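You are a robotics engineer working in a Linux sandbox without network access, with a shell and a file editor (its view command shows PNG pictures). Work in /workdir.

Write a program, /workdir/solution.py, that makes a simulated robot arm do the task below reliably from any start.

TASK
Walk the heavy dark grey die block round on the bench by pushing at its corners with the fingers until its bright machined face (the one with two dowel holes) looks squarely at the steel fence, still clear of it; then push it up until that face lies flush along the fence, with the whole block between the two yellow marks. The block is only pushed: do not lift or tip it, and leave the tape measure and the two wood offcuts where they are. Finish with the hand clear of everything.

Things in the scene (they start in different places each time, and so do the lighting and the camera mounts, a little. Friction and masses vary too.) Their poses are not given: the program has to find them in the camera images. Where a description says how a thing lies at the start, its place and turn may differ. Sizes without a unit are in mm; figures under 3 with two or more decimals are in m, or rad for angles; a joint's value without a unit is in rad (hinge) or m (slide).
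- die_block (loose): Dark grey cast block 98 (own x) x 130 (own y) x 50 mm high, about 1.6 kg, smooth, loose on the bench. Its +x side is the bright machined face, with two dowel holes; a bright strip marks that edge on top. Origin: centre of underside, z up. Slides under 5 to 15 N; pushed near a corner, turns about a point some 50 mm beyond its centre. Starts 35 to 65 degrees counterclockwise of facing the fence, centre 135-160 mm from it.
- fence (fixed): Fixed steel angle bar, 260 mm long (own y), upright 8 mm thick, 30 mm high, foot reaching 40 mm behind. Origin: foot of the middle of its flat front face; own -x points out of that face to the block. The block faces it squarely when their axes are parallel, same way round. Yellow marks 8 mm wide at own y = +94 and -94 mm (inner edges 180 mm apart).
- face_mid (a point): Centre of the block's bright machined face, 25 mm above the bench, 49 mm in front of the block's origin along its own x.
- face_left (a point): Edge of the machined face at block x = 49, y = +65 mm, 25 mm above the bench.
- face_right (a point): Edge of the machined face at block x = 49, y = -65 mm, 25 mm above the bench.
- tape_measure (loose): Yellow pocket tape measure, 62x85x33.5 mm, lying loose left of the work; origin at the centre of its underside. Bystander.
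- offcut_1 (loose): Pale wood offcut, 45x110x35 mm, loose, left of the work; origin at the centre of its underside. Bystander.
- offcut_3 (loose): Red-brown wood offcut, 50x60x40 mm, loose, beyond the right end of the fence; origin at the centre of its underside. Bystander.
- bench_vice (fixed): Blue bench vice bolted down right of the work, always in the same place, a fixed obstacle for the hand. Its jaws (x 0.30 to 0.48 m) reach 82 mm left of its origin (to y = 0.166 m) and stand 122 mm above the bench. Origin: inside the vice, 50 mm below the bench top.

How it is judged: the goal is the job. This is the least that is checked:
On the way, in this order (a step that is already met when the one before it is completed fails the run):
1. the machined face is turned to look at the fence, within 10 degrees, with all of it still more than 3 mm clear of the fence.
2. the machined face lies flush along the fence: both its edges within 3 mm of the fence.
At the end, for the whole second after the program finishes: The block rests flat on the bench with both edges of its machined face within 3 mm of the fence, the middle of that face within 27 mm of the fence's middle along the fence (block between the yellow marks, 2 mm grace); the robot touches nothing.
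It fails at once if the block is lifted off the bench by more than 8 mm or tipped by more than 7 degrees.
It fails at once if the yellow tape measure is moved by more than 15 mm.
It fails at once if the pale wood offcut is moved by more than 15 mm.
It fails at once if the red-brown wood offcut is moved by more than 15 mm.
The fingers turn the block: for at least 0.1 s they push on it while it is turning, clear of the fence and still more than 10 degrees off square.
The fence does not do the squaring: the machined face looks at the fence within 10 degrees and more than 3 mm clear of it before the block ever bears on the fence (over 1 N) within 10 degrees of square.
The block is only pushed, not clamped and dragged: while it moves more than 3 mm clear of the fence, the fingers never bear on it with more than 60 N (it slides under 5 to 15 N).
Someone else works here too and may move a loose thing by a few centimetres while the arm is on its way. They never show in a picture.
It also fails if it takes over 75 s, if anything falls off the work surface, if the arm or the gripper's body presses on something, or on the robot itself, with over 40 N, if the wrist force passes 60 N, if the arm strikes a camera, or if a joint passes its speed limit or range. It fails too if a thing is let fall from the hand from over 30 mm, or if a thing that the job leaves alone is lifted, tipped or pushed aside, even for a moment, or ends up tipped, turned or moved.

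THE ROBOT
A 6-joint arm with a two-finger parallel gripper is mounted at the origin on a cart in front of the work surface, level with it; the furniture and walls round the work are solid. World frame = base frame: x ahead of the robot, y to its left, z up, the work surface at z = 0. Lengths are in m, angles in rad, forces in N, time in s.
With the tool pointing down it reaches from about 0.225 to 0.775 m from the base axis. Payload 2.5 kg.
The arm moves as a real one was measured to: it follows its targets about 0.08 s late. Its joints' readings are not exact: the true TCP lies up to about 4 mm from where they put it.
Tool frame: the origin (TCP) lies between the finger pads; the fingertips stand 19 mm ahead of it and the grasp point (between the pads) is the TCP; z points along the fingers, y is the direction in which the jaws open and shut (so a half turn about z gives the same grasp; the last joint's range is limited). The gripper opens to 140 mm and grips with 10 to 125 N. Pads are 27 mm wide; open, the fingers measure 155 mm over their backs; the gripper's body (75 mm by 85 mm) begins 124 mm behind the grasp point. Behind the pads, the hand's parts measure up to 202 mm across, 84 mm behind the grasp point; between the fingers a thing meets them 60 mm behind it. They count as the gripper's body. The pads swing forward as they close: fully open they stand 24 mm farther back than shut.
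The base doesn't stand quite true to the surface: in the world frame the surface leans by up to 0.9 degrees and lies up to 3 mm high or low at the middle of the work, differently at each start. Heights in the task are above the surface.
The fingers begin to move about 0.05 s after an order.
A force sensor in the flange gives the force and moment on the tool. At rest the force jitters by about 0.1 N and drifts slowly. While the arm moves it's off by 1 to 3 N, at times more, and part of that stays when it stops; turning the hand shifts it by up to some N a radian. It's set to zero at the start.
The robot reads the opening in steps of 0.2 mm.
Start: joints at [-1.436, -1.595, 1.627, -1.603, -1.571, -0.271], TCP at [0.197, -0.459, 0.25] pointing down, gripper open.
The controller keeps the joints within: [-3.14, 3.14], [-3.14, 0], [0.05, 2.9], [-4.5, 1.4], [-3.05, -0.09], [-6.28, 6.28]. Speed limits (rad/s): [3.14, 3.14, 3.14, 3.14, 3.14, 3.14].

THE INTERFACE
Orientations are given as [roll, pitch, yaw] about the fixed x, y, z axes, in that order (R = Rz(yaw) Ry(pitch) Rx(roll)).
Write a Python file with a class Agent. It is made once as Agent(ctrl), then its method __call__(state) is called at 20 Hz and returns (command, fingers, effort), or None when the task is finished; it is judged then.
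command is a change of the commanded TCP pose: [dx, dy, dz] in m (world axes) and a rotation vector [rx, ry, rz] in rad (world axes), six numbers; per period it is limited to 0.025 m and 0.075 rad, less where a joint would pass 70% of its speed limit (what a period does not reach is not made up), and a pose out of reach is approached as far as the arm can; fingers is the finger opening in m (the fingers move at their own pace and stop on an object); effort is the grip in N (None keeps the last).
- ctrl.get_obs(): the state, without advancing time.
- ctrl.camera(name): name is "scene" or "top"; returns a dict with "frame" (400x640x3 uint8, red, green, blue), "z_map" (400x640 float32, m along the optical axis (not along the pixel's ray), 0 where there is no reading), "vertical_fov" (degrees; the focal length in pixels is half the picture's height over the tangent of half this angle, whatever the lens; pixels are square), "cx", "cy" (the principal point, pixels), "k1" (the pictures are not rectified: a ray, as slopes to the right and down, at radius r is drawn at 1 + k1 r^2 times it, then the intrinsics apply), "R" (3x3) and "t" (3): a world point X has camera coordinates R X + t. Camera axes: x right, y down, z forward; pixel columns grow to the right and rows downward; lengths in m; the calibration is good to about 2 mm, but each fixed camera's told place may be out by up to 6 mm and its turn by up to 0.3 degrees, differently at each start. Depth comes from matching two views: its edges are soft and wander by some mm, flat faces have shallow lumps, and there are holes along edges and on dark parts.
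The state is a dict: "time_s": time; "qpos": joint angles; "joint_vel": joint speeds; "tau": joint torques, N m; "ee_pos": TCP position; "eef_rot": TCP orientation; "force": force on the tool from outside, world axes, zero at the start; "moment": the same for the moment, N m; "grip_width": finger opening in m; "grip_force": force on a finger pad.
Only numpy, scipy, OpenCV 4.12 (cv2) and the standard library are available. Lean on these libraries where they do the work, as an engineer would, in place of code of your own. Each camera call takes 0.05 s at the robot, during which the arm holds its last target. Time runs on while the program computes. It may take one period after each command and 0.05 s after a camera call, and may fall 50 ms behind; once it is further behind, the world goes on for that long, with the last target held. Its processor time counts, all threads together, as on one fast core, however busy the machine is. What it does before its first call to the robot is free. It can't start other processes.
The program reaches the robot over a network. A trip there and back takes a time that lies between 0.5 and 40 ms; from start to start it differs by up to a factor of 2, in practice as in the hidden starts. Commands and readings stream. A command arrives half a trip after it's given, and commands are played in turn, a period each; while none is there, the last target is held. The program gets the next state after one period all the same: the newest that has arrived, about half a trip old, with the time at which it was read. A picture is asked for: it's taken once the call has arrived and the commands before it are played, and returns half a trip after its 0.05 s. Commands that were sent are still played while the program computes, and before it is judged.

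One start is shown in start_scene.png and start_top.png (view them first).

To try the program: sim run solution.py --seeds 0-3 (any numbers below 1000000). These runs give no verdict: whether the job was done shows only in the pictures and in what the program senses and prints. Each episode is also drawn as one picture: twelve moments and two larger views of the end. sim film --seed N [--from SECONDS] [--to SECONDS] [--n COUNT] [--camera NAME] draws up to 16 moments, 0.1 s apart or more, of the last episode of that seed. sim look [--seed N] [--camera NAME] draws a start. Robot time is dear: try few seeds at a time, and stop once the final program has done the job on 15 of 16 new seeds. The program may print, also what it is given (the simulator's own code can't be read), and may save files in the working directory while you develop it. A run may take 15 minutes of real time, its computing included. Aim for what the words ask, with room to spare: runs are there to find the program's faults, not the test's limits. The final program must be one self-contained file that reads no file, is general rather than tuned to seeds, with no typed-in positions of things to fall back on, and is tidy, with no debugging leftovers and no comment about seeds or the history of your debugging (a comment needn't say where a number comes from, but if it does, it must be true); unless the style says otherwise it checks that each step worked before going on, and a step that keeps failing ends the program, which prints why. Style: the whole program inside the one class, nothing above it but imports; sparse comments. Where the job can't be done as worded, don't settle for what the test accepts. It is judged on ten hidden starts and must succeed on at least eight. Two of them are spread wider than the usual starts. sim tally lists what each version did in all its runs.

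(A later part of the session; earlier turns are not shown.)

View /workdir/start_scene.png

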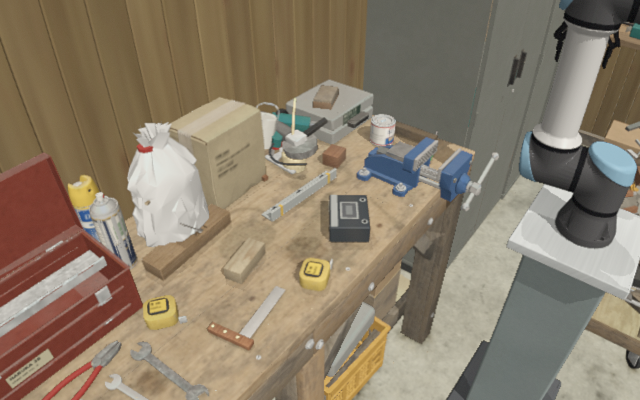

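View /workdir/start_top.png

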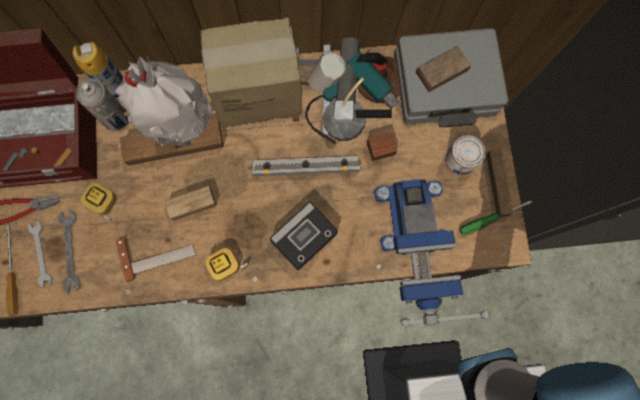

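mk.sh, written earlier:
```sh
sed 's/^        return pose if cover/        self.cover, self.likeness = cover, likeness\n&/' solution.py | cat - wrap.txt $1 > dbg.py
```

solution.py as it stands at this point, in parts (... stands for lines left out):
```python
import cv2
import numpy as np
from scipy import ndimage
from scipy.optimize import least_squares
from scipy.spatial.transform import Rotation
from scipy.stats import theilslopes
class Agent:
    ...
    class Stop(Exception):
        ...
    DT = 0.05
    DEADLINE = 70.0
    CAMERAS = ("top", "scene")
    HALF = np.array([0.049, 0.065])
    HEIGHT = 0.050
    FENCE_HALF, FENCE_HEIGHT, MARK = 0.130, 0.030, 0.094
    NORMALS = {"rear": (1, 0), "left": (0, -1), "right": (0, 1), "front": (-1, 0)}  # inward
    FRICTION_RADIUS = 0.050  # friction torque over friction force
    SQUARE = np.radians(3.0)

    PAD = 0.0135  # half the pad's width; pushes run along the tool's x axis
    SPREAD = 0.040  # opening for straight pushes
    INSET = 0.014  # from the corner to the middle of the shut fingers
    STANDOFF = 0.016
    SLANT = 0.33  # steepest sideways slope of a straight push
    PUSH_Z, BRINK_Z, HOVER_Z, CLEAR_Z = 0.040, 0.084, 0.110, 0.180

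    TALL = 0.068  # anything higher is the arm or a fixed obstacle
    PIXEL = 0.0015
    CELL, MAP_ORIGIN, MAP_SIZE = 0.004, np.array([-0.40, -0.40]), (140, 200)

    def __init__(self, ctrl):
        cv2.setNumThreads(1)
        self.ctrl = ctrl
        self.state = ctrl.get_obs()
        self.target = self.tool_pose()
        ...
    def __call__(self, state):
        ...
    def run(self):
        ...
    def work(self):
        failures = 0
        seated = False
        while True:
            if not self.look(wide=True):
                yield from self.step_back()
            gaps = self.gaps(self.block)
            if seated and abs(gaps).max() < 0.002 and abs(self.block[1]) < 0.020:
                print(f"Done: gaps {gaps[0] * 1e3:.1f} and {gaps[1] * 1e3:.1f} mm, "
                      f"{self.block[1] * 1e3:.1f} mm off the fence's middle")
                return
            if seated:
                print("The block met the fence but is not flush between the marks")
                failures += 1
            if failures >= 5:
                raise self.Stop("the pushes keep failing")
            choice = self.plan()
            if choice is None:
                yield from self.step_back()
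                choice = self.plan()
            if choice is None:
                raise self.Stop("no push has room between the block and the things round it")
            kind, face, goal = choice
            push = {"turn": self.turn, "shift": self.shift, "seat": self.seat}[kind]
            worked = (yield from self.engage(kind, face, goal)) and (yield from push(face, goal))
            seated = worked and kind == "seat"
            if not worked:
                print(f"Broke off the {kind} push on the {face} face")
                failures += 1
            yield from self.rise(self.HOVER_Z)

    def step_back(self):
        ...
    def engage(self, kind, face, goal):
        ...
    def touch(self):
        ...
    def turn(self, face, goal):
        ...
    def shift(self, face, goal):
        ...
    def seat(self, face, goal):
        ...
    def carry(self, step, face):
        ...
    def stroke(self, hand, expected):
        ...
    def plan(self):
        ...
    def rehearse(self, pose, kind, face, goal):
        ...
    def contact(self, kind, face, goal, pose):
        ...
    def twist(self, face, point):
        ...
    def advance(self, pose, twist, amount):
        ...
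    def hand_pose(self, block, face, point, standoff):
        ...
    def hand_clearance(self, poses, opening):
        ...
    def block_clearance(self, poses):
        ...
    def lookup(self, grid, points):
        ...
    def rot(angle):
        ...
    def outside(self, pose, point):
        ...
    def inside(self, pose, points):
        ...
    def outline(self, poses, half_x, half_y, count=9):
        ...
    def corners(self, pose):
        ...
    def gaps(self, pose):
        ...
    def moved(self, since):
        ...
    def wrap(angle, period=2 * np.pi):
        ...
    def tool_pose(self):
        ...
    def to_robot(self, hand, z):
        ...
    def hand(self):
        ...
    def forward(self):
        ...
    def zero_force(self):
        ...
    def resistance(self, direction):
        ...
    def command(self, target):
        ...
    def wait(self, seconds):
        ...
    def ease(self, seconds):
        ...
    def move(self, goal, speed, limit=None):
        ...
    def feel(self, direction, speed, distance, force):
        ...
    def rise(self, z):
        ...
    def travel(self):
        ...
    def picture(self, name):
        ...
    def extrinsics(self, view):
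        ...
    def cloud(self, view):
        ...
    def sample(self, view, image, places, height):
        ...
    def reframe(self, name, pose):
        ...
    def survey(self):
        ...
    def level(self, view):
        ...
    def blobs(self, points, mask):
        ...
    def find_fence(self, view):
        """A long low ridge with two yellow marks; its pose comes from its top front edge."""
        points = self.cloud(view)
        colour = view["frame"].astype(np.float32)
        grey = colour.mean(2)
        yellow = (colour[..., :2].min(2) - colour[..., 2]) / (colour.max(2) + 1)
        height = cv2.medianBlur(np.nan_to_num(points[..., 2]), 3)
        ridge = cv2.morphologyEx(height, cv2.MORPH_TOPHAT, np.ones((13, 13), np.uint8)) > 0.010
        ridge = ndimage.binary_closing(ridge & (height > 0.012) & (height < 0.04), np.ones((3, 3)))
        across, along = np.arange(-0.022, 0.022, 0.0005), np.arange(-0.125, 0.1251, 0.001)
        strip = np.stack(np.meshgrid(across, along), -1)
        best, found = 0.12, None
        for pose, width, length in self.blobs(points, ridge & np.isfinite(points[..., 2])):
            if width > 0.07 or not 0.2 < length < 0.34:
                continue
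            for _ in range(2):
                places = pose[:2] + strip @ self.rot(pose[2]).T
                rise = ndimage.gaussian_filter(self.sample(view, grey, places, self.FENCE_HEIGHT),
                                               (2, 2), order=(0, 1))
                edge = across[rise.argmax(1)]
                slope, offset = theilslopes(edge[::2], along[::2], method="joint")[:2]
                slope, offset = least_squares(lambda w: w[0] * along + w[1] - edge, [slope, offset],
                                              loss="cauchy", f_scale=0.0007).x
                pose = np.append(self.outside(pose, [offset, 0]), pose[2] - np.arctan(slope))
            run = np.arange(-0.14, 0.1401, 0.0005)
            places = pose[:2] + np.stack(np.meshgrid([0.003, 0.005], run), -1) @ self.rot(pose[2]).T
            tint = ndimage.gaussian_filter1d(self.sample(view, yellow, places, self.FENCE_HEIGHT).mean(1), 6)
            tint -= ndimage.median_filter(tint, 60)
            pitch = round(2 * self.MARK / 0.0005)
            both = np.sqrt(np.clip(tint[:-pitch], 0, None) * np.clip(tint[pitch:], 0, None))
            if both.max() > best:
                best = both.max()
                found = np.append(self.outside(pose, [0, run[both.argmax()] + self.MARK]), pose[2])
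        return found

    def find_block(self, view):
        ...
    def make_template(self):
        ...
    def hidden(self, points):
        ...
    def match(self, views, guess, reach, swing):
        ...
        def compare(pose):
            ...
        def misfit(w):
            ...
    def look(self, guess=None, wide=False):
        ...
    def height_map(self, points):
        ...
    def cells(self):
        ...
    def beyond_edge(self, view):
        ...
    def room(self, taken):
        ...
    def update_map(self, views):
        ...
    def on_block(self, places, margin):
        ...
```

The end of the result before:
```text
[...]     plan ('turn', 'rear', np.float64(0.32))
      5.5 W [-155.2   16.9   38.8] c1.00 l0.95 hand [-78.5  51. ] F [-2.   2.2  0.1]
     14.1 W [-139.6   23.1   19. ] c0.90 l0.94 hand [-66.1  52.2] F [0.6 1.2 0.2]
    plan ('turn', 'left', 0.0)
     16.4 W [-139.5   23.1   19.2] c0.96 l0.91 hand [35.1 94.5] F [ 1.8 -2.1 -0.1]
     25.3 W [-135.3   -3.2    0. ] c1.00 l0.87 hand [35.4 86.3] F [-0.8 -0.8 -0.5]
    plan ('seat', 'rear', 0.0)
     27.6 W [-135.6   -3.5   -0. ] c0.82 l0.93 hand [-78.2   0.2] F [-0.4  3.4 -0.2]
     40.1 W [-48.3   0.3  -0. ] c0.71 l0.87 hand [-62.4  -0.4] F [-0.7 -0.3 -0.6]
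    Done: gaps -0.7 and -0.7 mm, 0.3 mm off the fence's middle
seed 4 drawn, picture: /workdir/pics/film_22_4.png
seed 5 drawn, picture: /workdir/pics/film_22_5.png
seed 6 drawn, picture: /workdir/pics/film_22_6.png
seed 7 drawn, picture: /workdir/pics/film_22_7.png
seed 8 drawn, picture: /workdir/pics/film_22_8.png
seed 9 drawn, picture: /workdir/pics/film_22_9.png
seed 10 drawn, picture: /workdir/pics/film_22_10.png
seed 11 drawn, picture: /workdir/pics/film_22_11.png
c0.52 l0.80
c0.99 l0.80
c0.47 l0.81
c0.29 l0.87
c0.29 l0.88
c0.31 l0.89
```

```bash
cd /workdir; python3 - <<'E'
s=open('solution.py').read()
def rep(a,b):
    global s
    assert s.count(a)==1,(s.count(a),a)
    s=s.replace(a,b)
rep("abs(gaps).max() < 0.002 and","-0.004 < gaps.min() and gaps.max() < 0.0016 and")
rep("self.outside(pose, [0, run[both.argmax()] + self.MARK])","self.outside(pose, [self.BLEED, run[both.argmax()] + self.MARK])")
rep("    PIXEL = 0.0015\n","    BLEED = 0.0007  # the fence's bright top edge shows this far in front of its face\n    PIXEL = 0.0015\n")
rep("STANDOFF = 0.016","STANDOFF = 0.019");rep("SPREAD = 0.040","SPREAD = 0.045")
open('solution.py','w').write(s)
w=open('wrap.txt').read()
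w=w.replace("super().survey();","super().survey(); s.maps.append((0, s.room_low < 0, s.block));")
open('wrap.txt','w').write(w)
E
cat > force3.txt <<'E'
    def survey(s):
        Base.survey(s); s.maps.append((0, s.room_low < 0, s.block)); print('true', s.block * U); s.block = s.block + [.03, -.035, .25]
    def plan(s):
        s.n = getattr(s, 'n', 0) + 1
        if s.n == 1: s.block = s.block + [-.02, .03, -.2]
        if s.n == 3: print('no plan'); return None
        p = Base.plan(s); print('plan', p); return p
E
cp a.png b.png; rm data/r*; sh mk.sh force3.txt; sim run dbg.py --seeds 12 | grep -E "seed|peaks|true|plan|Done|Stop|Broke|block| W |Error"; python3 -c "
import cv2; i=cv2.imread('b.png'); cv2.imwrite('b.png',cv2.resize(i,None,fx=.5,fy=.5,interpolation=3))"
```

View /workdir/b.png

```bash
cd /workdir; cat solution.py
```

```text
seed 12: ran (43.73 s, 1.18 s of it while the program computed)
  peaks (forces smoothed over 0.04 s; joint_speed as a share of its limit): {'wrist_N': 30.16, 'joint_speed': 0.45}
    true [-146.6   16.2   41.6]
      4.3 W [-146.6   16.2   41.6] c1.00 l0.94 hand [-110.5   11.1] F [-0.2  2.   0.3]
    plan ('turn', 'front', 0.0)
      6.1 W [-146.6   16.2   41.6] c1.00 l0.92 hand [ 74.7 -30.6] F [1.1 2.2 0.2]
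    Broke off the turn push on the front face
      6.6 W [-146.6   16.2   41.7] c1.00 l0.92 hand [ 74.6 -30.6] F [0.7 2.3 0.2]
    plan ('turn', 'rear', np.float64(0.12))
      8.0 W [-146.5   16.1   41.5] c1.00 l0.95 hand [-81.6  50.9] F [0.7 1.8 0.6]
     16.9 W [-120.2   27.1    7.1] c0.86 l0.95 hand [-74.3  49.1] F [ 1.8  0.9 -0.1]
    no plan
     19.2 W [-120.2   27.2    7.2] c1.00 l0.95 hand [-122.8  -14.8] F [1.9 1.  0.2]
    plan ('turn', 'left', 0.0)
     21.9 W [-120.2   27.3    7.2] c0.98 l0.87 hand [35.  97.4] F [ 0.2 -0.4 -0.4]
     29.2 W [-120.5   17.9    0.7] c0.99 l0.86 hand [35.7 84.5] F [-0.1 -0.  -0.1]
    plan ('seat', 'rear', 0.0)
     31.5 W [-120.5   17.8    0.6] c0.87 l0.92 hand [-81.5   0. ] F [2.  1.6 0.1]
     41.5 W [-49.4  -0.7  -0.1] c0.78 l0.83 hand [-71.2  -0.5] F [ 0.3  0.8 -0.5]
    Done: gaps 0.5 and 0.4 mm, -0.7 mm off the fence's middle
seed 12 drawn, picture: /workdir/pics/film_23_12.png
```

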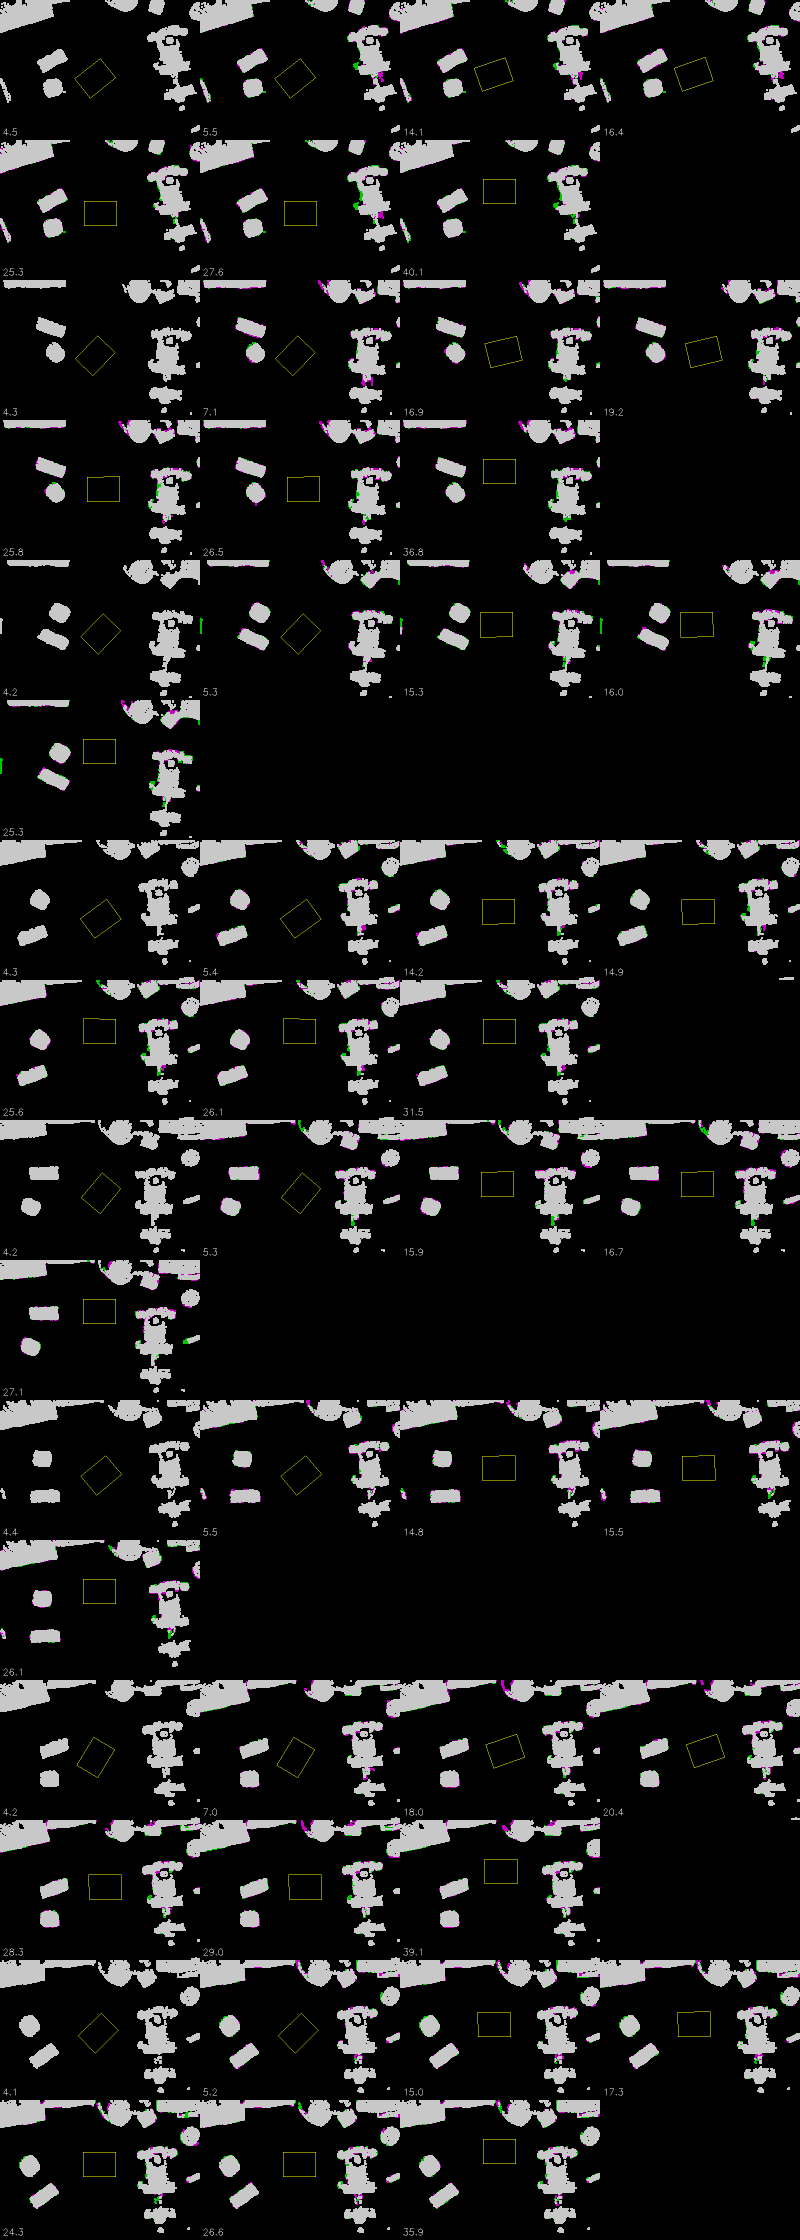

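```text
import cv2
import numpy as np
from scipy import ndimage
from scipy.optimize import least_squares
from scipy.spatial.transform import Rotation
from scipy.stats import theilslopes


class Agent:
    """Turns the die block by corner pushes, then pushes it flush against the fence.

    Planar poses are (x, y, angle). Unless named otherwise they are in the fence's frame,
    where the goal is (-HALF[0], 0, 0).
    """

    class Stop(Exception):
        pass

    DT = 0.05
    DEADLINE = 70.0
    CAMERAS = ("top", "scene")

    HALF = np.array([0.049, 0.065])
    HEIGHT = 0.050
    FENCE_HALF, FENCE_HEIGHT, MARK = 0.130, 0.030, 0.094
    NORMALS = {"rear": (1, 0), "left": (0, -1), "right": (0, 1), "front": (-1, 0)}  # inward
    FRICTION_RADIUS = 0.050  # friction torque over friction force
    SQUARE = np.radians(3.0)

    PAD = 0.0135  # half the pad's width; pushes run along the tool's x axis
    SPREAD = 0.045  # opening for straight pushes
    INSET = 0.014  # from the corner to the middle of the shut fingers
    STANDOFF = 0.019
    SLANT = 0.33  # steepest sideways slope of a straight push
    PUSH_Z, BRINK_Z, HOVER_Z, CLEAR_Z = 0.040, 0.084, 0.110, 0.180

    TALL = 0.068  # anything higher is the arm or a fixed obstacle
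    BLEED = 0.0007  # the fence's bright top edge shows this far in front of its face
    PIXEL = 0.0015
    CELL, MAP_ORIGIN, MAP_SIZE = 0.004, np.array([-0.40, -0.40]), (140, 200)

    def __init__(self, ctrl):
        cv2.setNumThreads(1)
        self.ctrl = ctrl
        self.state = ctrl.get_obs()
        self.target = self.tool_pose()
        self.opening = self.heading = 0.0
        self.bias = np.zeros(3)
        self.rays, self.frames = {}, {}
        self.make_template()
        self.job = self.run()

    def __call__(self, state):
        self.state = state
        return next(self.job, None)

    # The job

    def run(self):
        try:
            self.survey()
            yield from self.travel()
            yield from self.work()
        except self.Stop as reason:
            print(f"Stopped: {reason}")
        yield from self.rise(self.CLEAR_Z)

    def work(self):
        failures = 0
        seated = False
        while True:
            if not self.look(wide=True):
                yield from self.step_back()
            gaps = self.gaps(self.block)
            if seated and -0.004 < gaps.min() and gaps.max() < 0.0016 and abs(self.block[1]) < 0.020:
                print(f"Done: gaps {gaps[0] * 1e3:.1f} and {gaps[1] * 1e3:.1f} mm, "
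                      f"{self.block[1] * 1e3:.1f} mm off the fence's middle")
                return
            if seated:
                print("The block met the fence but is not flush between the marks")
                failures += 1
            if failures >= 5:
                raise self.Stop("the pushes keep failing")
            choice = self.plan()
            if choice is None:
                yield from self.step_back()
                choice = self.plan()
            if choice is None:
                raise self.Stop("no push has room between the block and the things round it")
            kind, face, goal = choice
            push = {"turn": self.turn, "shift": self.shift, "seat": self.seat}[kind]
            worked = (yield from self.engage(kind, face, goal)) and (yield from push(face, goal))
            seated = worked and kind == "seat"
            if not worked:
                print(f"Broke off the {kind} push on the {face} face")
                failures += 1
            yield from self.rise(self.HOVER_Z)

    def step_back(self):
        yield from self.rise(self.CLEAR_Z)
        yield from self.travel()
        if not self.look(wide=True):
            raise self.Stop("lost sight of the block")

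    def engage(self, kind, face, goal):
        """Brings the fingers to the face. False if the block has moved or something is in the way."""
        seen = self.block
        self.opening = 0.0 if kind == "turn" else self.SPREAD
        hand = self.hand_pose(seen, face, self.contact(kind, face, goal, seen), self.STANDOFF)
        above = self.to_robot(hand, self.target[2])
        if abs(above[3]) > 3.5:  # leaves the last joint room for the push
            above[3] -= np.sign(above[3]) * np.pi
        yield from self.move(above, 0.2)
        yield from self.move(self.to_robot(hand, self.HOVER_Z), 0.15)
        yield from self.wait(0.15)
        if not self.look(wide=True) or self.moved(seen) > 0.005:
            return False
        if self.hand_clearance(hand[None], self.opening) < 0.003:
            return False
        yield from self.move(self.to_robot(hand, self.BRINK_Z), 0.08)
        yield from self.wait(0.15)
        self.zero_force()
        if (yield from self.feel(np.array([0, 0, -1.0, 0]), 0.02, self.BRINK_Z - self.PUSH_Z, 8.0)):
            yield from self.move(self.to_robot(hand, self.HOVER_Z), 0.1)
            return False
        yield from self.wait(0.15)
        self.zero_force()
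        if not self.look() or self.moved(seen) > 0.005:
            return False
        return (yield from self.touch())

    def touch(self):
        """Advances until the block gives way or is felt to stand against the fence."""
        seen, start = self.block, self.target
        yield from self.feel(self.forward(), 0.02, self.STANDOFF, 3.5)
        while np.linalg.norm(self.target - start) < self.STANDOFF + 0.018:
            yield from self.wait(0.1)
            if not self.look():
                return False
            if self.moved(seen) > 0.0012 or (yield from self.feel(self.forward(), 0.01, 0.003, 18.0)):
                return True
        return False

    def turn(self, face, goal):
        """Pushes by a corner in short strokes, looking after each, until the angle is goal."""
        point = self.contact("turn", face, goal, self.block)
        normal = np.array(self.NORMALS[face], float)
        along = np.array([-normal[1], normal[0]])
        twist = self.twist(face, point)
        slide = twist[:2] + twist[2] * np.array([-point[1], point[0]])
        rate = abs(twist[2]) / np.linalg.norm(slide)
        slide /= np.linalg.norm(slide)
        stalled = 0
        while stalled < 3:
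            before = self.block
            left = (goal - before[2]) * np.sign(twist[2])
            if left < np.radians(0.8):
                return True
            length = np.clip(0.75 * left / rate, 0.002, 0.013)
            ahead = self.advance(before, twist, length * rate / abs(twist[2]))
            if self.gaps(ahead).min() < min(0.006, self.gaps(before).min()):
                return False
            hand = self.hand()
            slip = (self.inside(before, hand[:2]) - point) @ along
            step = length * slide - np.clip(0.5 * slip, -0.2 * length, 0.2 * length) * along
            hand[:2] += self.rot((before[2] + ahead[2]) / 2) @ step
            hand[2] = ahead[2] + np.arctan2(normal[1], normal[0])
            if not (yield from self.stroke(hand, ahead)):
                return False
            turned = (self.block[2] - before[2]) * np.sign(twist[2])
            stalled = stalled + 1 if turned < 0.2 * length * rate else 0
        return False

    def shift(self, face, goal):
        """Pushes a side face with both fingers until the block's y is goal."""
        sense = self.NORMALS[face][1]
        for _ in range(12):
            left = (goal - self.block[1]) * sense
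            if left < 0.002:
                return True
            if not (yield from self.carry(np.array([0.0, sense * min(left, 0.02)]), face)):
                return False
        return False

    def seat(self, face, goal):
        """Pushes with both fingers, steering the block's y to goal, until the fence stops it."""
        for _ in range(12):
            gaps = self.gaps(self.block)
            if gaps.min() < 0.006:
                force = np.clip(self.resistance(self.forward()) + 15.0, 25.0, 32.0)
                return (yield from self.feel(self.forward(), 0.004, gaps.max() + 0.008, force))
            run = gaps.min() - 0.004
            slope = np.clip((goal - self.block[1]) / run, -self.SLANT, self.SLANT)
            if not (yield from self.carry(min(run, 0.02) * np.array([1.0, slope]), face)):
                return False
        return False

    def carry(self, step, face):
        """One stroke of a straight push. False unless the block stays square."""
        hand = np.append(self.hand()[:2] + step, np.arctan2(*self.NORMALS[face][::-1]))
        done = yield from self.stroke(hand, self.block + np.append(step, 0.0))
        return done and abs(self.block[2]) < 2 * self.SQUARE

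    def stroke(self, hand, expected):
        if min(self.hand_clearance(hand[None], self.opening), self.block_clearance(expected[None])) < 0.002:
            return False
        if not (yield from self.move(self.to_robot(hand, self.PUSH_Z), 0.03, limit=32.0)):
            return False
        yield from self.wait(0.1)
        return self.look(expected)

    # Planning

    def plan(self):
        """The first push of the cheapest sequence of turns, a shift and the seating push, if any fits."""
        angle = self.block[2]
        options = [[]]
        if abs(angle) > self.SQUARE:
            stops = np.sign(angle) * np.arange(0.12, abs(angle) - 0.1, 0.1)
            options = [[("turn", a, 0.0)] for a in self.NORMALS]
            options += [[("turn", a, stop), ("turn", b, 0.0)]
                        for a in self.NORMALS for b in self.NORMALS if a != b for stop in stops]
        best, choice = np.inf, None
        for turns in options:
            pose, cost = self.block, 0.0
            for push in turns:
                pose, extra = self.rehearse(pose, *push)
                cost += extra
                if cost >= best:
                    break
            if cost >= best:
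                continue
            endings = [[("seat", "rear", 0.0)]]
            if abs(pose[1]) > 0.010:
                endings.append([("shift", "left" if pose[1] > 0 else "right", 0.0)] + endings[0])
            for ending in endings:
                end, total = pose, cost
                for push in ending:
                    end, extra = self.rehearse(end, *push)
                    total += extra
                total += (end[1] / 0.010) ** 2
                if total < best:
                    best, choice = total, (turns + ending)[0]
        return choice

    def rehearse(self, pose, kind, face, goal):
        """Where a push would leave the block, and its cost."""
        point = self.contact(kind, face, goal, pose)
        share = np.linspace(0, 1, 8)
        if kind == "turn":
            twist = self.twist(face, point)
            path = self.advance(pose, twist, share * (goal - pose[2]) / twist[2])
        else:
            end = np.array([pose[0], goal, 0.0])
            if kind == "seat":
                reach = 0.75 * self.SLANT * max(self.gaps(pose).min() - 0.008, 0.0)
                end[:2] = -self.HALF[0], pose[1] - np.clip(pose[1], -reach, reach)
            path = pose + share[:, None] * (end - pose)
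        hands = np.vstack([self.hand_pose(pose, face, point, self.STANDOFF),
                           self.hand_pose(path, face, point, 0.0)])
        rooms = [self.hand_clearance(hands, 0.0 if kind == "turn" else self.SPREAD),
                 self.block_clearance(path[1:])]
        if kind == "turn" and self.gaps(pose).min() > 0.003:
            rooms.append(self.gaps(path[1:]).min() - 0.003)
        if min(rooms) < 0.005:
            return path[-1], np.inf
        cost = 1.0 + sum((max(0.025 - room, 0.0) / 0.008) ** 2 for room in rooms)
        return path[-1], cost + {"rear": 0.0, "left": 0.2, "right": 0.6, "front": 2.0}[face]

    def contact(self, kind, face, goal, pose):
        """Where the fingers meet the face, in the block's frame."""
        normal = np.array(self.NORMALS[face], float)
        point = -normal * self.HALF
        if kind == "turn":
            along = np.array([-normal[1], normal[0]])
            point += np.sign(pose[2] - goal) * along * (self.HALF - self.INSET)
        return point

    def twist(self, face, point):
        """The block's motion in its own frame under a corner push (elliptical limit surface)."""
        normal = np.array(self.NORMALS[face], float)
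        outward = point - (point @ normal) * normal
        outward /= np.linalg.norm(outward)
        force = normal + 0.15 * outward
        lever = point - 0.006 * outward  # the inner edge of the fingers bears
        return np.append(force, (lever[0] * force[1] - lever[1] * force[0]) / self.FRICTION_RADIUS ** 2)

    def advance(self, pose, twist, amount):
        pivot = np.array([-twist[1], twist[0]]) / twist[2]
        angle = np.asarray(pose[2] + twist[2] * amount)
        place = self.outside(pose, pivot) - self.rot(angle) @ pivot
        return np.concatenate([place, angle[..., None]], -1)

    def hand_pose(self, block, face, point, standoff):
        normal = np.array(self.NORMALS[face], float)
        place = self.outside(block, point - normal * (self.PAD + standoff))
        return np.concatenate([place, block[..., 2:] + np.arctan2(normal[1], normal[0])], -1)

    def hand_clearance(self, poses, opening):
        fingers = self.outline(poses, self.PAD, opening / 2 + 0.012)
        linkage = self.outline(poses, 0.024, 0.065 + 0.3 * opening)
        return min(self.lookup(self.room_low, fingers).min(), -fingers[..., 0].max(),
                   self.lookup(self.room_tall, linkage).min())

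    def block_clearance(self, poses):
        return min(self.lookup(self.room_low, self.outline(poses, *self.HALF)).min(),
                   self.lookup(self.room_edge, poses[:, :2]).min() - 0.035)

    def lookup(self, grid, points):
        index = (points.reshape(-1, 2) - self.MAP_ORIGIN) / self.CELL
        return ndimage.map_coordinates(grid, index.T, order=1, mode="nearest")

    # Plane geometry

    @staticmethod
    def rot(angle):
        c, s = np.cos(angle), np.sin(angle)
        return np.stack([np.stack([c, -s], -1), np.stack([s, c], -1)], -2)

    def outside(self, pose, point):
        return pose[..., :2] + self.rot(pose[..., 2]) @ point

    def inside(self, pose, points):
        return (points - pose[:2]) @ self.rot(pose[2])

    def outline(self, poses, half_x, half_y, count=9):
        run, one = np.linspace(-1, 1, count), np.ones(count)
        rim = np.stack([np.r_[one, -one, run, run] * half_x, np.r_[run, run, one, -one] * half_y])
        return poses[..., None, :2] + np.swapaxes(self.rot(poses[..., 2]) @ rim, -1, -2)

    def corners(self, pose):
        return self.outline(pose, *self.HALF, count=2)[..., :4, :]

    def gaps(self, pose):
        """Distances from the machined face's right and left edges to the fence."""
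        return -self.corners(pose)[..., :2, 0]

    def moved(self, since):
        return np.linalg.norm(self.corners(self.block) - self.corners(since), axis=1).max()

    @staticmethod
    def wrap(angle, period=2 * np.pi):
< truncated lines 343-401 >
            yield from self.move(self.target - 0.010 * self.forward(), 0.05)
        yield from self.move(np.r_[self.target[:2], max(z, self.target[2]), self.target[3]], 0.15)
        yield from self.wait(0.2)

    def travel(self):
        """Swings round the base to a place above and behind the block that leaves it in view."""
        goal = self.to_robot(np.append(self.block[:2] - [0.12, 0.03], self.block[2]), self.target[2])
        start, end = (np.r_[np.hypot(*p[:2]), np.arctan2(p[1], p[0]), p[2:]] for p in (self.target, goal))
        for share in self.ease(max(abs(end[1] - start[1]) / 0.6, abs(end[3] - start[3]) / 0.8, 1.0)):
            radius, bearing, z, yaw = start + share * (end - start)
            yield self.command(np.array([radius * np.cos(bearing), radius * np.sin(bearing), z, yaw]))
        yield from self.move(np.r_[goal[:2], self.CLEAR_Z, goal[3]], 0.2)
        yield from self.wait(0.3)
        if np.linalg.norm(self.tool_pose()[:3] - self.target[:3]) > 0.004:
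            raise self.Stop("the arm did not reach the bench")

    # Vision. Each camera has a frame (axes, origin) that takes bench points to its idea of the world.

    def picture(self, name):
        view = dict(self.ctrl.camera(name), name=name)
        rows, cols = view["z_map"].shape
        focal = rows / 2 / np.tan(np.radians(view["vertical_fov"]) / 2)
        view["K"] = np.array([[focal, 0, view["cx"]], [0, focal, view["cy"]], [0, 0, 1]])
        if name not in self.rays:
            pixels = np.mgrid[:cols, :rows].T.reshape(-1, 1, 2).astype(np.float32)
            slopes = cv2.undistortPoints(pixels, view["K"], np.array([view["k1"], 0, 0, 0]))
            self.rays[name] = np.dstack([slopes.reshape(rows, cols, 2), np.ones((rows, cols), np.float32)])
        return view

    def extrinsics(self, view):
        axes, origin = self.frames.get(view["name"], (np.eye(3), np.zeros(3)))
        return view["R"] @ axes, view["R"] @ origin + view["t"]

    def cloud(self, view):
        """Points for all pixels; z is NaN where there is no reading."""
        rotation, offset = self.extrinsics(view)
        points = cv2.transform(self.rays[view["name"]] * view["z_map"][..., None],
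                               np.c_[rotation.T, -rotation.T @ offset])
        points[view["z_map"] <= 0, 2] = np.nan
        return points

    def sample(self, view, image, places, height):
        """The image where it shows these places at this height."""
        rotation, offset = self.extrinsics(view)
        points = places @ rotation[:, :2].T + height * rotation[:, 2] + offset
        slopes = points[..., :2] / points[..., 2:]
        slopes *= 1 + view["k1"] * (slopes ** 2).sum(-1, keepdims=True)
        pixels = slopes * view["K"][0, 0] + view["K"][:2, 2]
        return cv2.remap(image, pixels.astype(np.float32), None, cv2.INTER_LINEAR)

    def reframe(self, name, pose):
        axes, origin = self.frames[name]
        self.frames[name] = (axes @ Rotation.from_euler("z", pose[2]).as_matrix(),
                             origin + axes[:, :2] @ pose[:2])

    def survey(self):
        """Finds the bench, fence and block, and ties both cameras to the fence."""
        for _ in range(3):
            self.frames = {}
            top, scene = views = [self.picture(name) for name in self.CAMERAS]
            for view in views:
                self.level(view)
            fence = self.find_fence(top)
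            if fence is None:
                continue
            for name in self.CAMERAS:
                self.reframe(name, fence)
            self.block = self.find_block(top)
            other = None if self.block is None else self.match([scene], self.block, 0.03, 0.1)
            if other is not None:
                break
        else:
            raise self.Stop("could not find the fence and the block")
        turn = other[2] - self.block[2]
        self.reframe("scene", np.append(other[:2] - self.rot(turn) @ self.block[:2], turn))
        self.fence = np.mean([np.append(origin[:2], np.arctan2(axes[1, 0], axes[0, 0]))
                              for axes, origin in self.frames.values()], axis=0)
        heights = self.height_map(self.cloud(top).reshape(-1, 3))
        self.tall = ndimage.binary_opening(heights > self.TALL, np.ones((2, 2)))
        self.room_tall = self.room(self.tall)
        self.room_edge = self.room(self.beyond_edge(top))
        self.low = np.zeros(self.MAP_SIZE, bool)
        self.update_map([top])

    def level(self, view):
        points = self.cloud(view)[::4, ::4].reshape(-1, 3).astype(float)
        points = points[(abs(points[:, 2]) < 0.02) & (np.hypot(points[:, 0], points[:, 1]) < 0.85)]
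        terms = np.c_[points[:, :2], np.ones(len(points))]
        a, b, c = least_squares(lambda w: terms @ w - points[:, 2], np.linalg.lstsq(terms, points[:, 2])[0],
                                loss="cauchy", f_scale=0.002).x
        self.frames[view["name"]] = Rotation.from_rotvec([b, -a, 0]).as_matrix(), np.array([0, 0, c])

    def blobs(self, points, mask):
        """The pose (x across, y along), width and length of each patch of the mask."""
        count, labels, stats, _ = cv2.connectedComponentsWithStats(mask.astype(np.uint8))
        for label in np.flatnonzero(stats[1:, cv2.CC_STAT_AREA] > 150) + 1:
            centre, size, angle = cv2.minAreaRect(points[labels == label][:, :2] * 1000)
            angle = self.wrap(np.radians(angle + 90 * (size[0] > size[1])), np.pi)
            yield np.append(np.array(centre) / 1000, angle), min(size) / 1000, max(size) / 1000

    def find_fence(self, view):
        """A long low ridge with two yellow marks; its pose comes from its top front edge."""
        points = self.cloud(view)
        colour = view["frame"].astype(np.float32)
        grey = colour.mean(2)
        yellow = (colour[..., :2].min(2) - colour[..., 2]) / (colour.max(2) + 1)
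        height = cv2.medianBlur(np.nan_to_num(points[..., 2]), 3)
        ridge = cv2.morphologyEx(height, cv2.MORPH_TOPHAT, np.ones((13, 13), np.uint8)) > 0.010
        ridge = ndimage.binary_closing(ridge & (height > 0.012) & (height < 0.04), np.ones((3, 3)))
        across, along = np.arange(-0.022, 0.022, 0.0005), np.arange(-0.125, 0.1251, 0.001)
        strip = np.stack(np.meshgrid(across, along), -1)
        best, found = 0.12, None
        for pose, width, length in self.blobs(points, ridge & np.isfinite(points[..., 2])):
            if width > 0.07 or not 0.2 < length < 0.34:
                continue
            for _ in range(2):
                places = pose[:2] + strip @ self.rot(pose[2]).T
                rise = ndimage.gaussian_filter(self.sample(view, grey, places, self.FENCE_HEIGHT),
                                               (2, 2), order=(0, 1))
                edge = across[rise.argmax(1)]
                slope, offset = theilslopes(edge[::2], along[::2], method="joint")[:2]
                slope, offset = least_squares(lambda w: w[0] * along + w[1] - edge, [slope, offset],
                                              loss="cauchy", f_scale=0.0007).x
                pose = np.append(self.outside(pose, [offset, 0]), pose[2] - np.arctan(slope))
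            run = np.arange(-0.14, 0.1401, 0.0005)
            places = pose[:2] + np.stack(np.meshgrid([0.003, 0.005], run), -1) @ self.rot(pose[2]).T
            tint = ndimage.gaussian_filter1d(self.sample(view, yellow, places, self.FENCE_HEIGHT).mean(1), 6)
            tint -= ndimage.median_filter(tint, 60)
            pitch = round(2 * self.MARK / 0.0005)
            both = np.sqrt(np.clip(tint[:-pitch], 0, None) * np.clip(tint[pitch:], 0, None))
            if both.max() > best:
                best = both.max()
                found = np.append(self.outside(pose, [self.BLEED, run[both.argmax()] + self.MARK]), pose[2])
        return found

    def find_block(self, view):
        points = self.cloud(view)
        for pose, width, length in self.blobs(points, abs(points[..., 2] - self.HEIGHT) < 0.01):
            if abs(width - 2 * self.HALF[0]) < 0.025 and abs(length - 2 * self.HALF[1]) < 0.03:
                for flip in (0.0, np.pi):
                    found = self.match([view], np.append(pose[:2], self.wrap(pose[2] + flip)), 0.02, 0.2)
                    if found is not None:
                        return found
        return None

    def make_template(self):
        """Brightness gradients of the markings on the block's top, drawn in mm."""
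        x, y = np.mgrid[-60:60.1:0.25, -75:75.1:0.25]
        shade = np.zeros(x.shape)
        for half_x, half_y, value in ((22.7, 32.7, 1.0), (17.5, 27.5, 0.15), (8.3, 17.7, 0.65)):
            shade[(abs(x) < half_x) & (abs(y) < half_y)] = value
        shade[(x > 28.3) & (x < 46) & (abs(y) < 62)] = 1.0
        ring = np.hypot(x + 36, abs(y) - 42)
        shade[ring < 8.3] = 1.0
        shade[ring < 3.7] = -0.4
        shade = ndimage.gaussian_filter(shade, 8)[::6, ::6]
        places = np.dstack([x, y])[::6, ::6] / 1000
        on_top = (abs(places) < self.HALF - [0.002, 0.006]).all(-1) & (places[..., 0] > -0.044)
        self.marks = np.dstack(np.gradient(shade)).astype(np.float32) * on_top[..., None]
        self.mark_places, self.mark_slopes = places[on_top], self.marks[on_top]

    def hidden(self, points):
        """Pixels on or next to something tall, or in a large hole of the depth map."""
        holes = cv2.morphologyEx(np.isnan(points[..., 2]).astype(np.uint8), cv2.MORPH_OPEN,
                                 np.ones((3, 3), np.uint8))
        return cv2.dilate(holes | (points[..., 2] > self.TALL), np.ones((7, 7), np.uint8))

    def match(self, views, guess, reach, swing):
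        """The block's pose near the guess, from the markings that the views show, or None."""
        half = int((0.085 + reach) / self.PIXEL)
        places = guess[:2] + np.moveaxis(np.mgrid[-half:half + 1, -half:half + 1], 0, -1) * self.PIXEL
        slopes, weight = 0.0, 0.0
        for view in views:
            grey = cv2.cvtColor(view["frame"], cv2.COLOR_RGB2GRAY).astype(np.float32)
            shown = 1 - self.sample(view, self.hidden(self.cloud(view)).astype(np.float32), places, self.HEIGHT)
            shade = np.log(cv2.GaussianBlur(self.sample(view, grey, places, self.HEIGHT), (0, 0), 0.7) + 20)
            slopes = slopes + np.dstack(np.gradient(shade)) * shown[..., None]
            weight = weight + shown
        slopes = (slopes / np.maximum(weight, 1)[..., None]).astype(np.float32)
        shown = np.minimum(weight, 1)

        best, start, side = -np.inf, guess, int(0.08 / self.PIXEL)
        for angle in guess[2] + np.linspace(-swing, swing, 2 * round(swing / 0.05) + 1):
            warp = np.c_[self.rot(-angle), np.array(self.marks.shape[:2]) // 2 - self.rot(-angle) @ [side, side]]
            marks = cv2.warpAffine(self.marks.transpose(1, 0, 2), warp, (2 * side + 1,) * 2,
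                                   flags=cv2.WARP_INVERSE_MAP | cv2.INTER_LINEAR).transpose(1, 0, 2)
            scores = cv2.matchTemplate(slopes, (marks @ self.rot(angle).T).astype(np.float32), cv2.TM_CCORR)
            if scores.max() > best:
                index = np.array(np.unravel_index(scores.argmax(), scores.shape))
                best, start = scores.max(), np.append(places[tuple(index + side)], angle)

        layers = np.dstack([slopes, shown])

        def compare(pose):
            index = (pose[:2] + self.mark_places @ self.rot(pose[2]).T - guess[:2]) / self.PIXEL + half
            x, y, seen = (ndimage.map_coordinates(layers[..., k], index.T, order=1) for k in range(3))
            return (np.c_[x, y] @ self.rot(pose[2])).ravel(), (self.mark_slopes * seen[:, None]).ravel()

        def misfit(w):
            seen, drawn = compare(w[:3])
            return seen - w[3] * drawn

        pose = least_squares(misfit, np.append(start, 0.8), loss="soft_l1", f_scale=0.05,
                             x_scale=[1e-3, 1e-3, 0.02, 0.3], ftol=1e-4, max_nfev=10).x[:3]
        seen, drawn = compare(pose)
        cover = (drawn ** 2).sum() / (self.mark_slopes ** 2).sum()
        likeness = seen @ drawn / (np.linalg.norm(seen) * np.linalg.norm(drawn) + 1e-9)
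        return pose if cover > 0.2 and likeness > 0.62 else None

    def look(self, guess=None, wide=False):
        """Updates the block's pose. A wide look searches farther and renews the obstacle map."""
        if self.state["time_s"] > self.DEADLINE:
            raise self.Stop("out of time")
        guess = self.block if guess is None else guess
        for reach, swing in ((0.07, 0.4), (0.12, 1.0)) if wide else ((0.015, 0.1), (0.07, 0.4)):
            views = [self.picture(name) for name in self.CAMERAS]
            found = self.match(views, guess, reach, swing)
            if found is not None:
                self.block = found
                if wide:
                    self.update_map(views)
                return True
        return False

    def height_map(self, points):
        """The highest point in each cell; -inf where there is none."""
        index = np.rint((points[:, :2] - self.MAP_ORIGIN) / self.CELL).astype(int)
        keep = ((index >= 0) & (index < self.MAP_SIZE)).all(1) & np.isfinite(points[:, 2])
        heights = np.full(self.MAP_SIZE, -np.inf, np.float32)
        np.maximum.at(heights, tuple(index[keep].T), points[keep, 2])
        return heights

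    def cells(self):
        return self.MAP_ORIGIN + np.moveaxis(np.indices(self.MAP_SIZE), 0, -1) * self.CELL

    def beyond_edge(self, view):
        below = (self.cloud(view)[..., 2] < -0.03).astype(np.uint8)
        return ndimage.binary_opening(self.sample(view, below, self.cells(), 0.0), np.ones((3, 3)))

    def room(self, taken):
        return (ndimage.distance_transform_edt(~taken) - 0.5) * self.CELL

    def update_map(self, views):
        """Marks low obstacles other than the block and fence; unseen cells keep their state."""
        for view in reversed(views):
            points = self.cloud(view)
            # Depth smears beyond the block's outline, most of all in the slanting view.
            block = self.on_block(points[..., :2], 0.005) & (points[..., 2] > 0.03)
            smear = cv2.dilate(block.astype(np.uint8), np.ones((7, 7), np.uint8))
            heights = self.height_map(points[(self.hidden(points) | smear) == 0])
            free, taken = (0.011, 0.011) if view["name"] == "top" else (0.007, 0.026)
            self.low[np.isfinite(heights) & (heights < free)] = False
            self.low[heights > taken] = True
        cells = self.cells()
        self.low &= ~self.on_block(cells, 0.012)
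        self.low &= ~(abs(cells - [0.015, 0]) < [0.03, self.FENCE_HALF + 0.01]).all(-1)
        labels, _ = ndimage.label(ndimage.binary_opening(self.low, np.ones((2, 2))))
        self.room_low = self.room(self.tall | (labels > 0) & (np.bincount(labels.ravel())[labels] > 12))

    def on_block(self, places, margin):
        return (abs(self.inside(self.block, places)) < self.HALF + margin).all(-1)
```

```bash
cd /workdir; sed -i 's/        count, labels, stats, _ = cv2/        _, labels, stats, _ = cv2/' solution.py
cat > force4.txt <<'E'
    def blobs(s, p, m):
        for b in Base.blobs(s, p, m):
            if b[2] > .18 and b[1] < .1 and .55 < b[0][0] < .7 and .25 < b[0][1] < .47: s.ridge = np.array(b[1:]) * 1e3
            yield b
    def __call__(s, st):
        s.state = st
        Base.survey(s); l = s.likeness
        d = (s.frames['top'][1] - s.frames['scene'][1]) * 1e3
        print('R', s.fence * U, s.block * U, s.ridge, 'y%.2f l%.2f' % (s.yel, l), d, Base.plan(s))
E
sh mk.sh force4.txt; sed -i 's/^        return found$/        self.yel = best\n&/' dbg.py; sim run dbg.py --seeds 100-139 | grep -E "^    R |Error|Stop"
```

```text
    R [640.5 345.  -10.6] [-135.4    3.9   62.1] [ 20.5 262.6] y0.26 l0.92 [ 0.4 -8.2 -6.5] ('turn', 'rear', np.float64(0.32))
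    R [630.1 360.4   2.2] [-152.3   16.7   45.9] [ 21.  265.4] y0.31 l0.93 [-3.2 -5.6 -0.5] ('turn', 'left', 0.0)
    R [616.2 373.   -4.5] [-143.    -1.6   51.8] [ 16.8 260.7] y0.27 l0.94 [7.9 1.6 8.8] ('turn', 'rear', 0.0)
    R [631.4 348.1   8.3] [-138.5  -16.    54.5] [ 17.8 261.3] y0.30 l0.91 [ 3.5 15.5 -5. ] ('turn', 'rear', 0.0)
    R [650.5 331.2  -8.6] [-150.    10.3   47.2] [ 20.4 261.8] y0.28 l0.93 [-6.   1.9  0.4] ('turn', 'rear', 0.0)
    R [634.1 353.5   0.1] [-150.7  -11.7   51.1] [ 19.6 261.5] y0.32 l0.93 [  4.6  11.2 -12. ] ('turn', 'rear', 0.0)
    R [632.  334.8  -0.9] [-135.8  -14.5   40.8] [ 19.4 261.9] y0.25 l0.94 [-5.  -4.2 -3.7] ('turn', 'rear', 0.0)
    R [632.1 352.8   8.8] [-156.3   -8.7   38.8] [ 18.4 256.7] y0.32 l0.92 [-4.9 -2.2  8.2] ('turn', 'rear', 0.0)
    R [654.6 336.   -3.5] [-153.4  -16.9   61.6] [ 20.3 260.1] y0.26 l0.92 [ 7.5 -0.9  3.1] ('turn', 'rear', 0.0)
    R [620.4 337.4  -3.9] [-144.8  -11.9   49.9] [ 19.5 257.9] y0.30 l0.93 [ -2.5 -15.1   2.8] ('turn', 'rear', 0.0)
    R [639.1 371.9   0. ] [-154.7   14.9   55.9] [ 19.3 259.7] y0.23 l0.95 [-9.  -0.  -0.7] ('turn', 'rear', 0.0)
        raise self.Stop("could not find the fence and the block")
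    program.Agent.Stop: could not find the fence and the block
    R [632.  374.4 -11. ] [-158.2    0.1   42.7] [ 18.5 256.1] y0.27 l0.95 [-4.5 10.3  3.3] ('turn', 'rear', 0.0)
    R [666.2 325.8  -4.4] [-147.6  -18.5   37.8] [ 19.8 258.5] y0.33 l0.91 [ 5.6  0.3 -0.8] ('turn', 'rear', 0.0)
    R [654.8 321.5   4.8] [-144.8    5.9   50.2] [ 19.6 259.8] y0.35 l0.91 [ -7.4 -11.4   0.6] ('turn', 'rear', 0.0)
    R [652.6 318.6   7.3] [-159.9  -15.7   47.2] [ 18.8 258.3] y0.37 l0.92 [-6.4  3.8 -2.9] ('turn', 'rear', 0.0)
    R [651.6 331.7  10.3] [-147.1    3.4   51.3] [ 16.1 255.7] y0.27 l0.90 [-0.5  2.3 -2.3] ('turn', 'rear', 0.0)
    R [640.6 279.9  -3.3] [-147.6   -7.9   46.6] [ 18.2 256.1] y0.27 l0.94 [1.4 8.7 6.5] ('turn', 'rear', 0.0)
    R [666.5 354.8  -6.5] [-146.8  -18.7   62.5] [ 20.1 259.7] y0.33 l0.92 [ 4.2 -2.3 -0.3] ('turn', 'rear', 0.0)
    R [644.9 317.3   0.4] [-156.4   -0.2   61.2] [ 18.7 258.7] y0.31 l0.91 [6.3 9.3 3.9] ('turn', 'rear', 0.0)
    R [650.9 312.6  10.8] [-156.6    3.2   43.4] [ 18.9 258. ] y0.35 l0.91 [-2.  -2.8 -5.7] ('turn', 'rear', 0.0)
    R [660.3 294.4   1.7] [-145.5   11.5   46.5] [ 20.1 261.9] y0.24 l0.92 [ 0.4 -9.9  2. ] ('turn', 'rear', 0.0)
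    R [615.5 355.7  -5. ] [-139.5  -18.7   60.4] [ 19.4 258.9] y0.24 l0.92 [-4.9 -2.7  4.8] ('turn', 'rear', 0.0)
    R [649.3 315.2   0.5] [-150.2    2.8   49.5] [ 21.3 265. ] y0.24 l0.93 [8.2 7.7 1.6] ('turn', 'rear', 0.0)
    R [634.  358.   -8.1] [-152.     4.1   40.4] [ 19.8 257.8] y0.27 l0.94 [  8.  -10.5  -9. ] ('turn', 'rear', 0.0)
    R [661.1 316.1  -7.3] [-157.1   10.9   60.8] [ 19.4 263.1] y0.24 l0.94 [-4.7  2.7  3.6] ('turn', 'rear', 0.0)
    R [638.1 345.1  10.9] [-156.9  -16.2   63. ] [ 19.2 261.6] y0.29 l0.90 [ 0.3 -5.4 -2.1] ('turn', 'rear', 0.0)
    R [635.1 305.8   9.2] [-152.4    3.1   59.2] [ 17.4 255.6] y0.27 l0.92 [5.6 6.8 8.1] ('turn', 'left', np.float64(0.62))
    R [633.1 363.5  -2.1] [-158.5    3.3   60.1] [ 20.  258.6] y0.29 l0.92 [ 2.6 -1.5  0.7] ('turn', 'left', np.float64(0.52))
    R [646.8 336.1 -10. ] [-136.    -1.    46.8] [ 19.3 255.7] y0.30 l0.93 [-3.8  4.5  2. ] ('turn', 'rear', 0.0)
    R [649.6 290.9  -1.9] [-140.8   -1.7   49.9] [ 19.3 263. ] y0.31 l0.93 [3.4 6.9 3.7] ('turn', 'rear', 0.0)
    R [658.7 322.2   7.3] [-144.4   11.1   38.1] [ 19.9 263.9] y0.31 l0.93 [-2.  -6.9  3. ] ('turn', 'left', 0.0)
    R [620.1 367.6   8.8] [-139.3    4.2   62.9] [ 18.3 262.3] y0.29 l0.91 [ 5.8 -1.6  1.9] ('turn', 'rear', np.float64(0.32))
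    R [617.3 377.7  -7.1] [-147.    17.3   39.8] [ 18.4 260.5] y0.27 l0.93 [-3.5 -0.2  2.2] ('turn', 'rear', np.float64(0.22))
    R [626.7 336.5   9.9] [-146.3    3.1   59.4] [ 20.1 254.4] y0.25 l0.91 [ 5.2 -6.2  0.8] ('turn', 'rear', 0.0)
    R [642.9 369.6  11.4] [-144.3   -7.8   59.6] [ 20.6 263.4] y0.20 l0.92 [-4.9 -9.   3.9] ('turn', 'rear', 0.0)
    R [645.6 307.   -2.9] [-138.7    0.1   41.4] [ 21.2 260.9] y0.30 l0.92 [-3.   9.8  6.7] ('turn', 'rear', 0.0)
    R [616.8 379.9   2.9] [-148.4   -1.    45.2] [ 17.6 262.6] y0.30 l0.94 [-0.9  5.6  2.4] ('turn', 'rear', 0.0)
    R [621.2 333.6  10.1] [-138.9    3.8   40. ] [ 18.3 262.9] y0.25 l0.93 [ 5.2 -0.9  3.1] ('turn', 'rear', 0.0)
    R [653.2 335.4   6.2] [-159.6   18.    55.4] [ 17.3 259.5] y0.25 l0.92 [-1.4 -3.2  1.8] ('turn', 'rear', 0.0)
```

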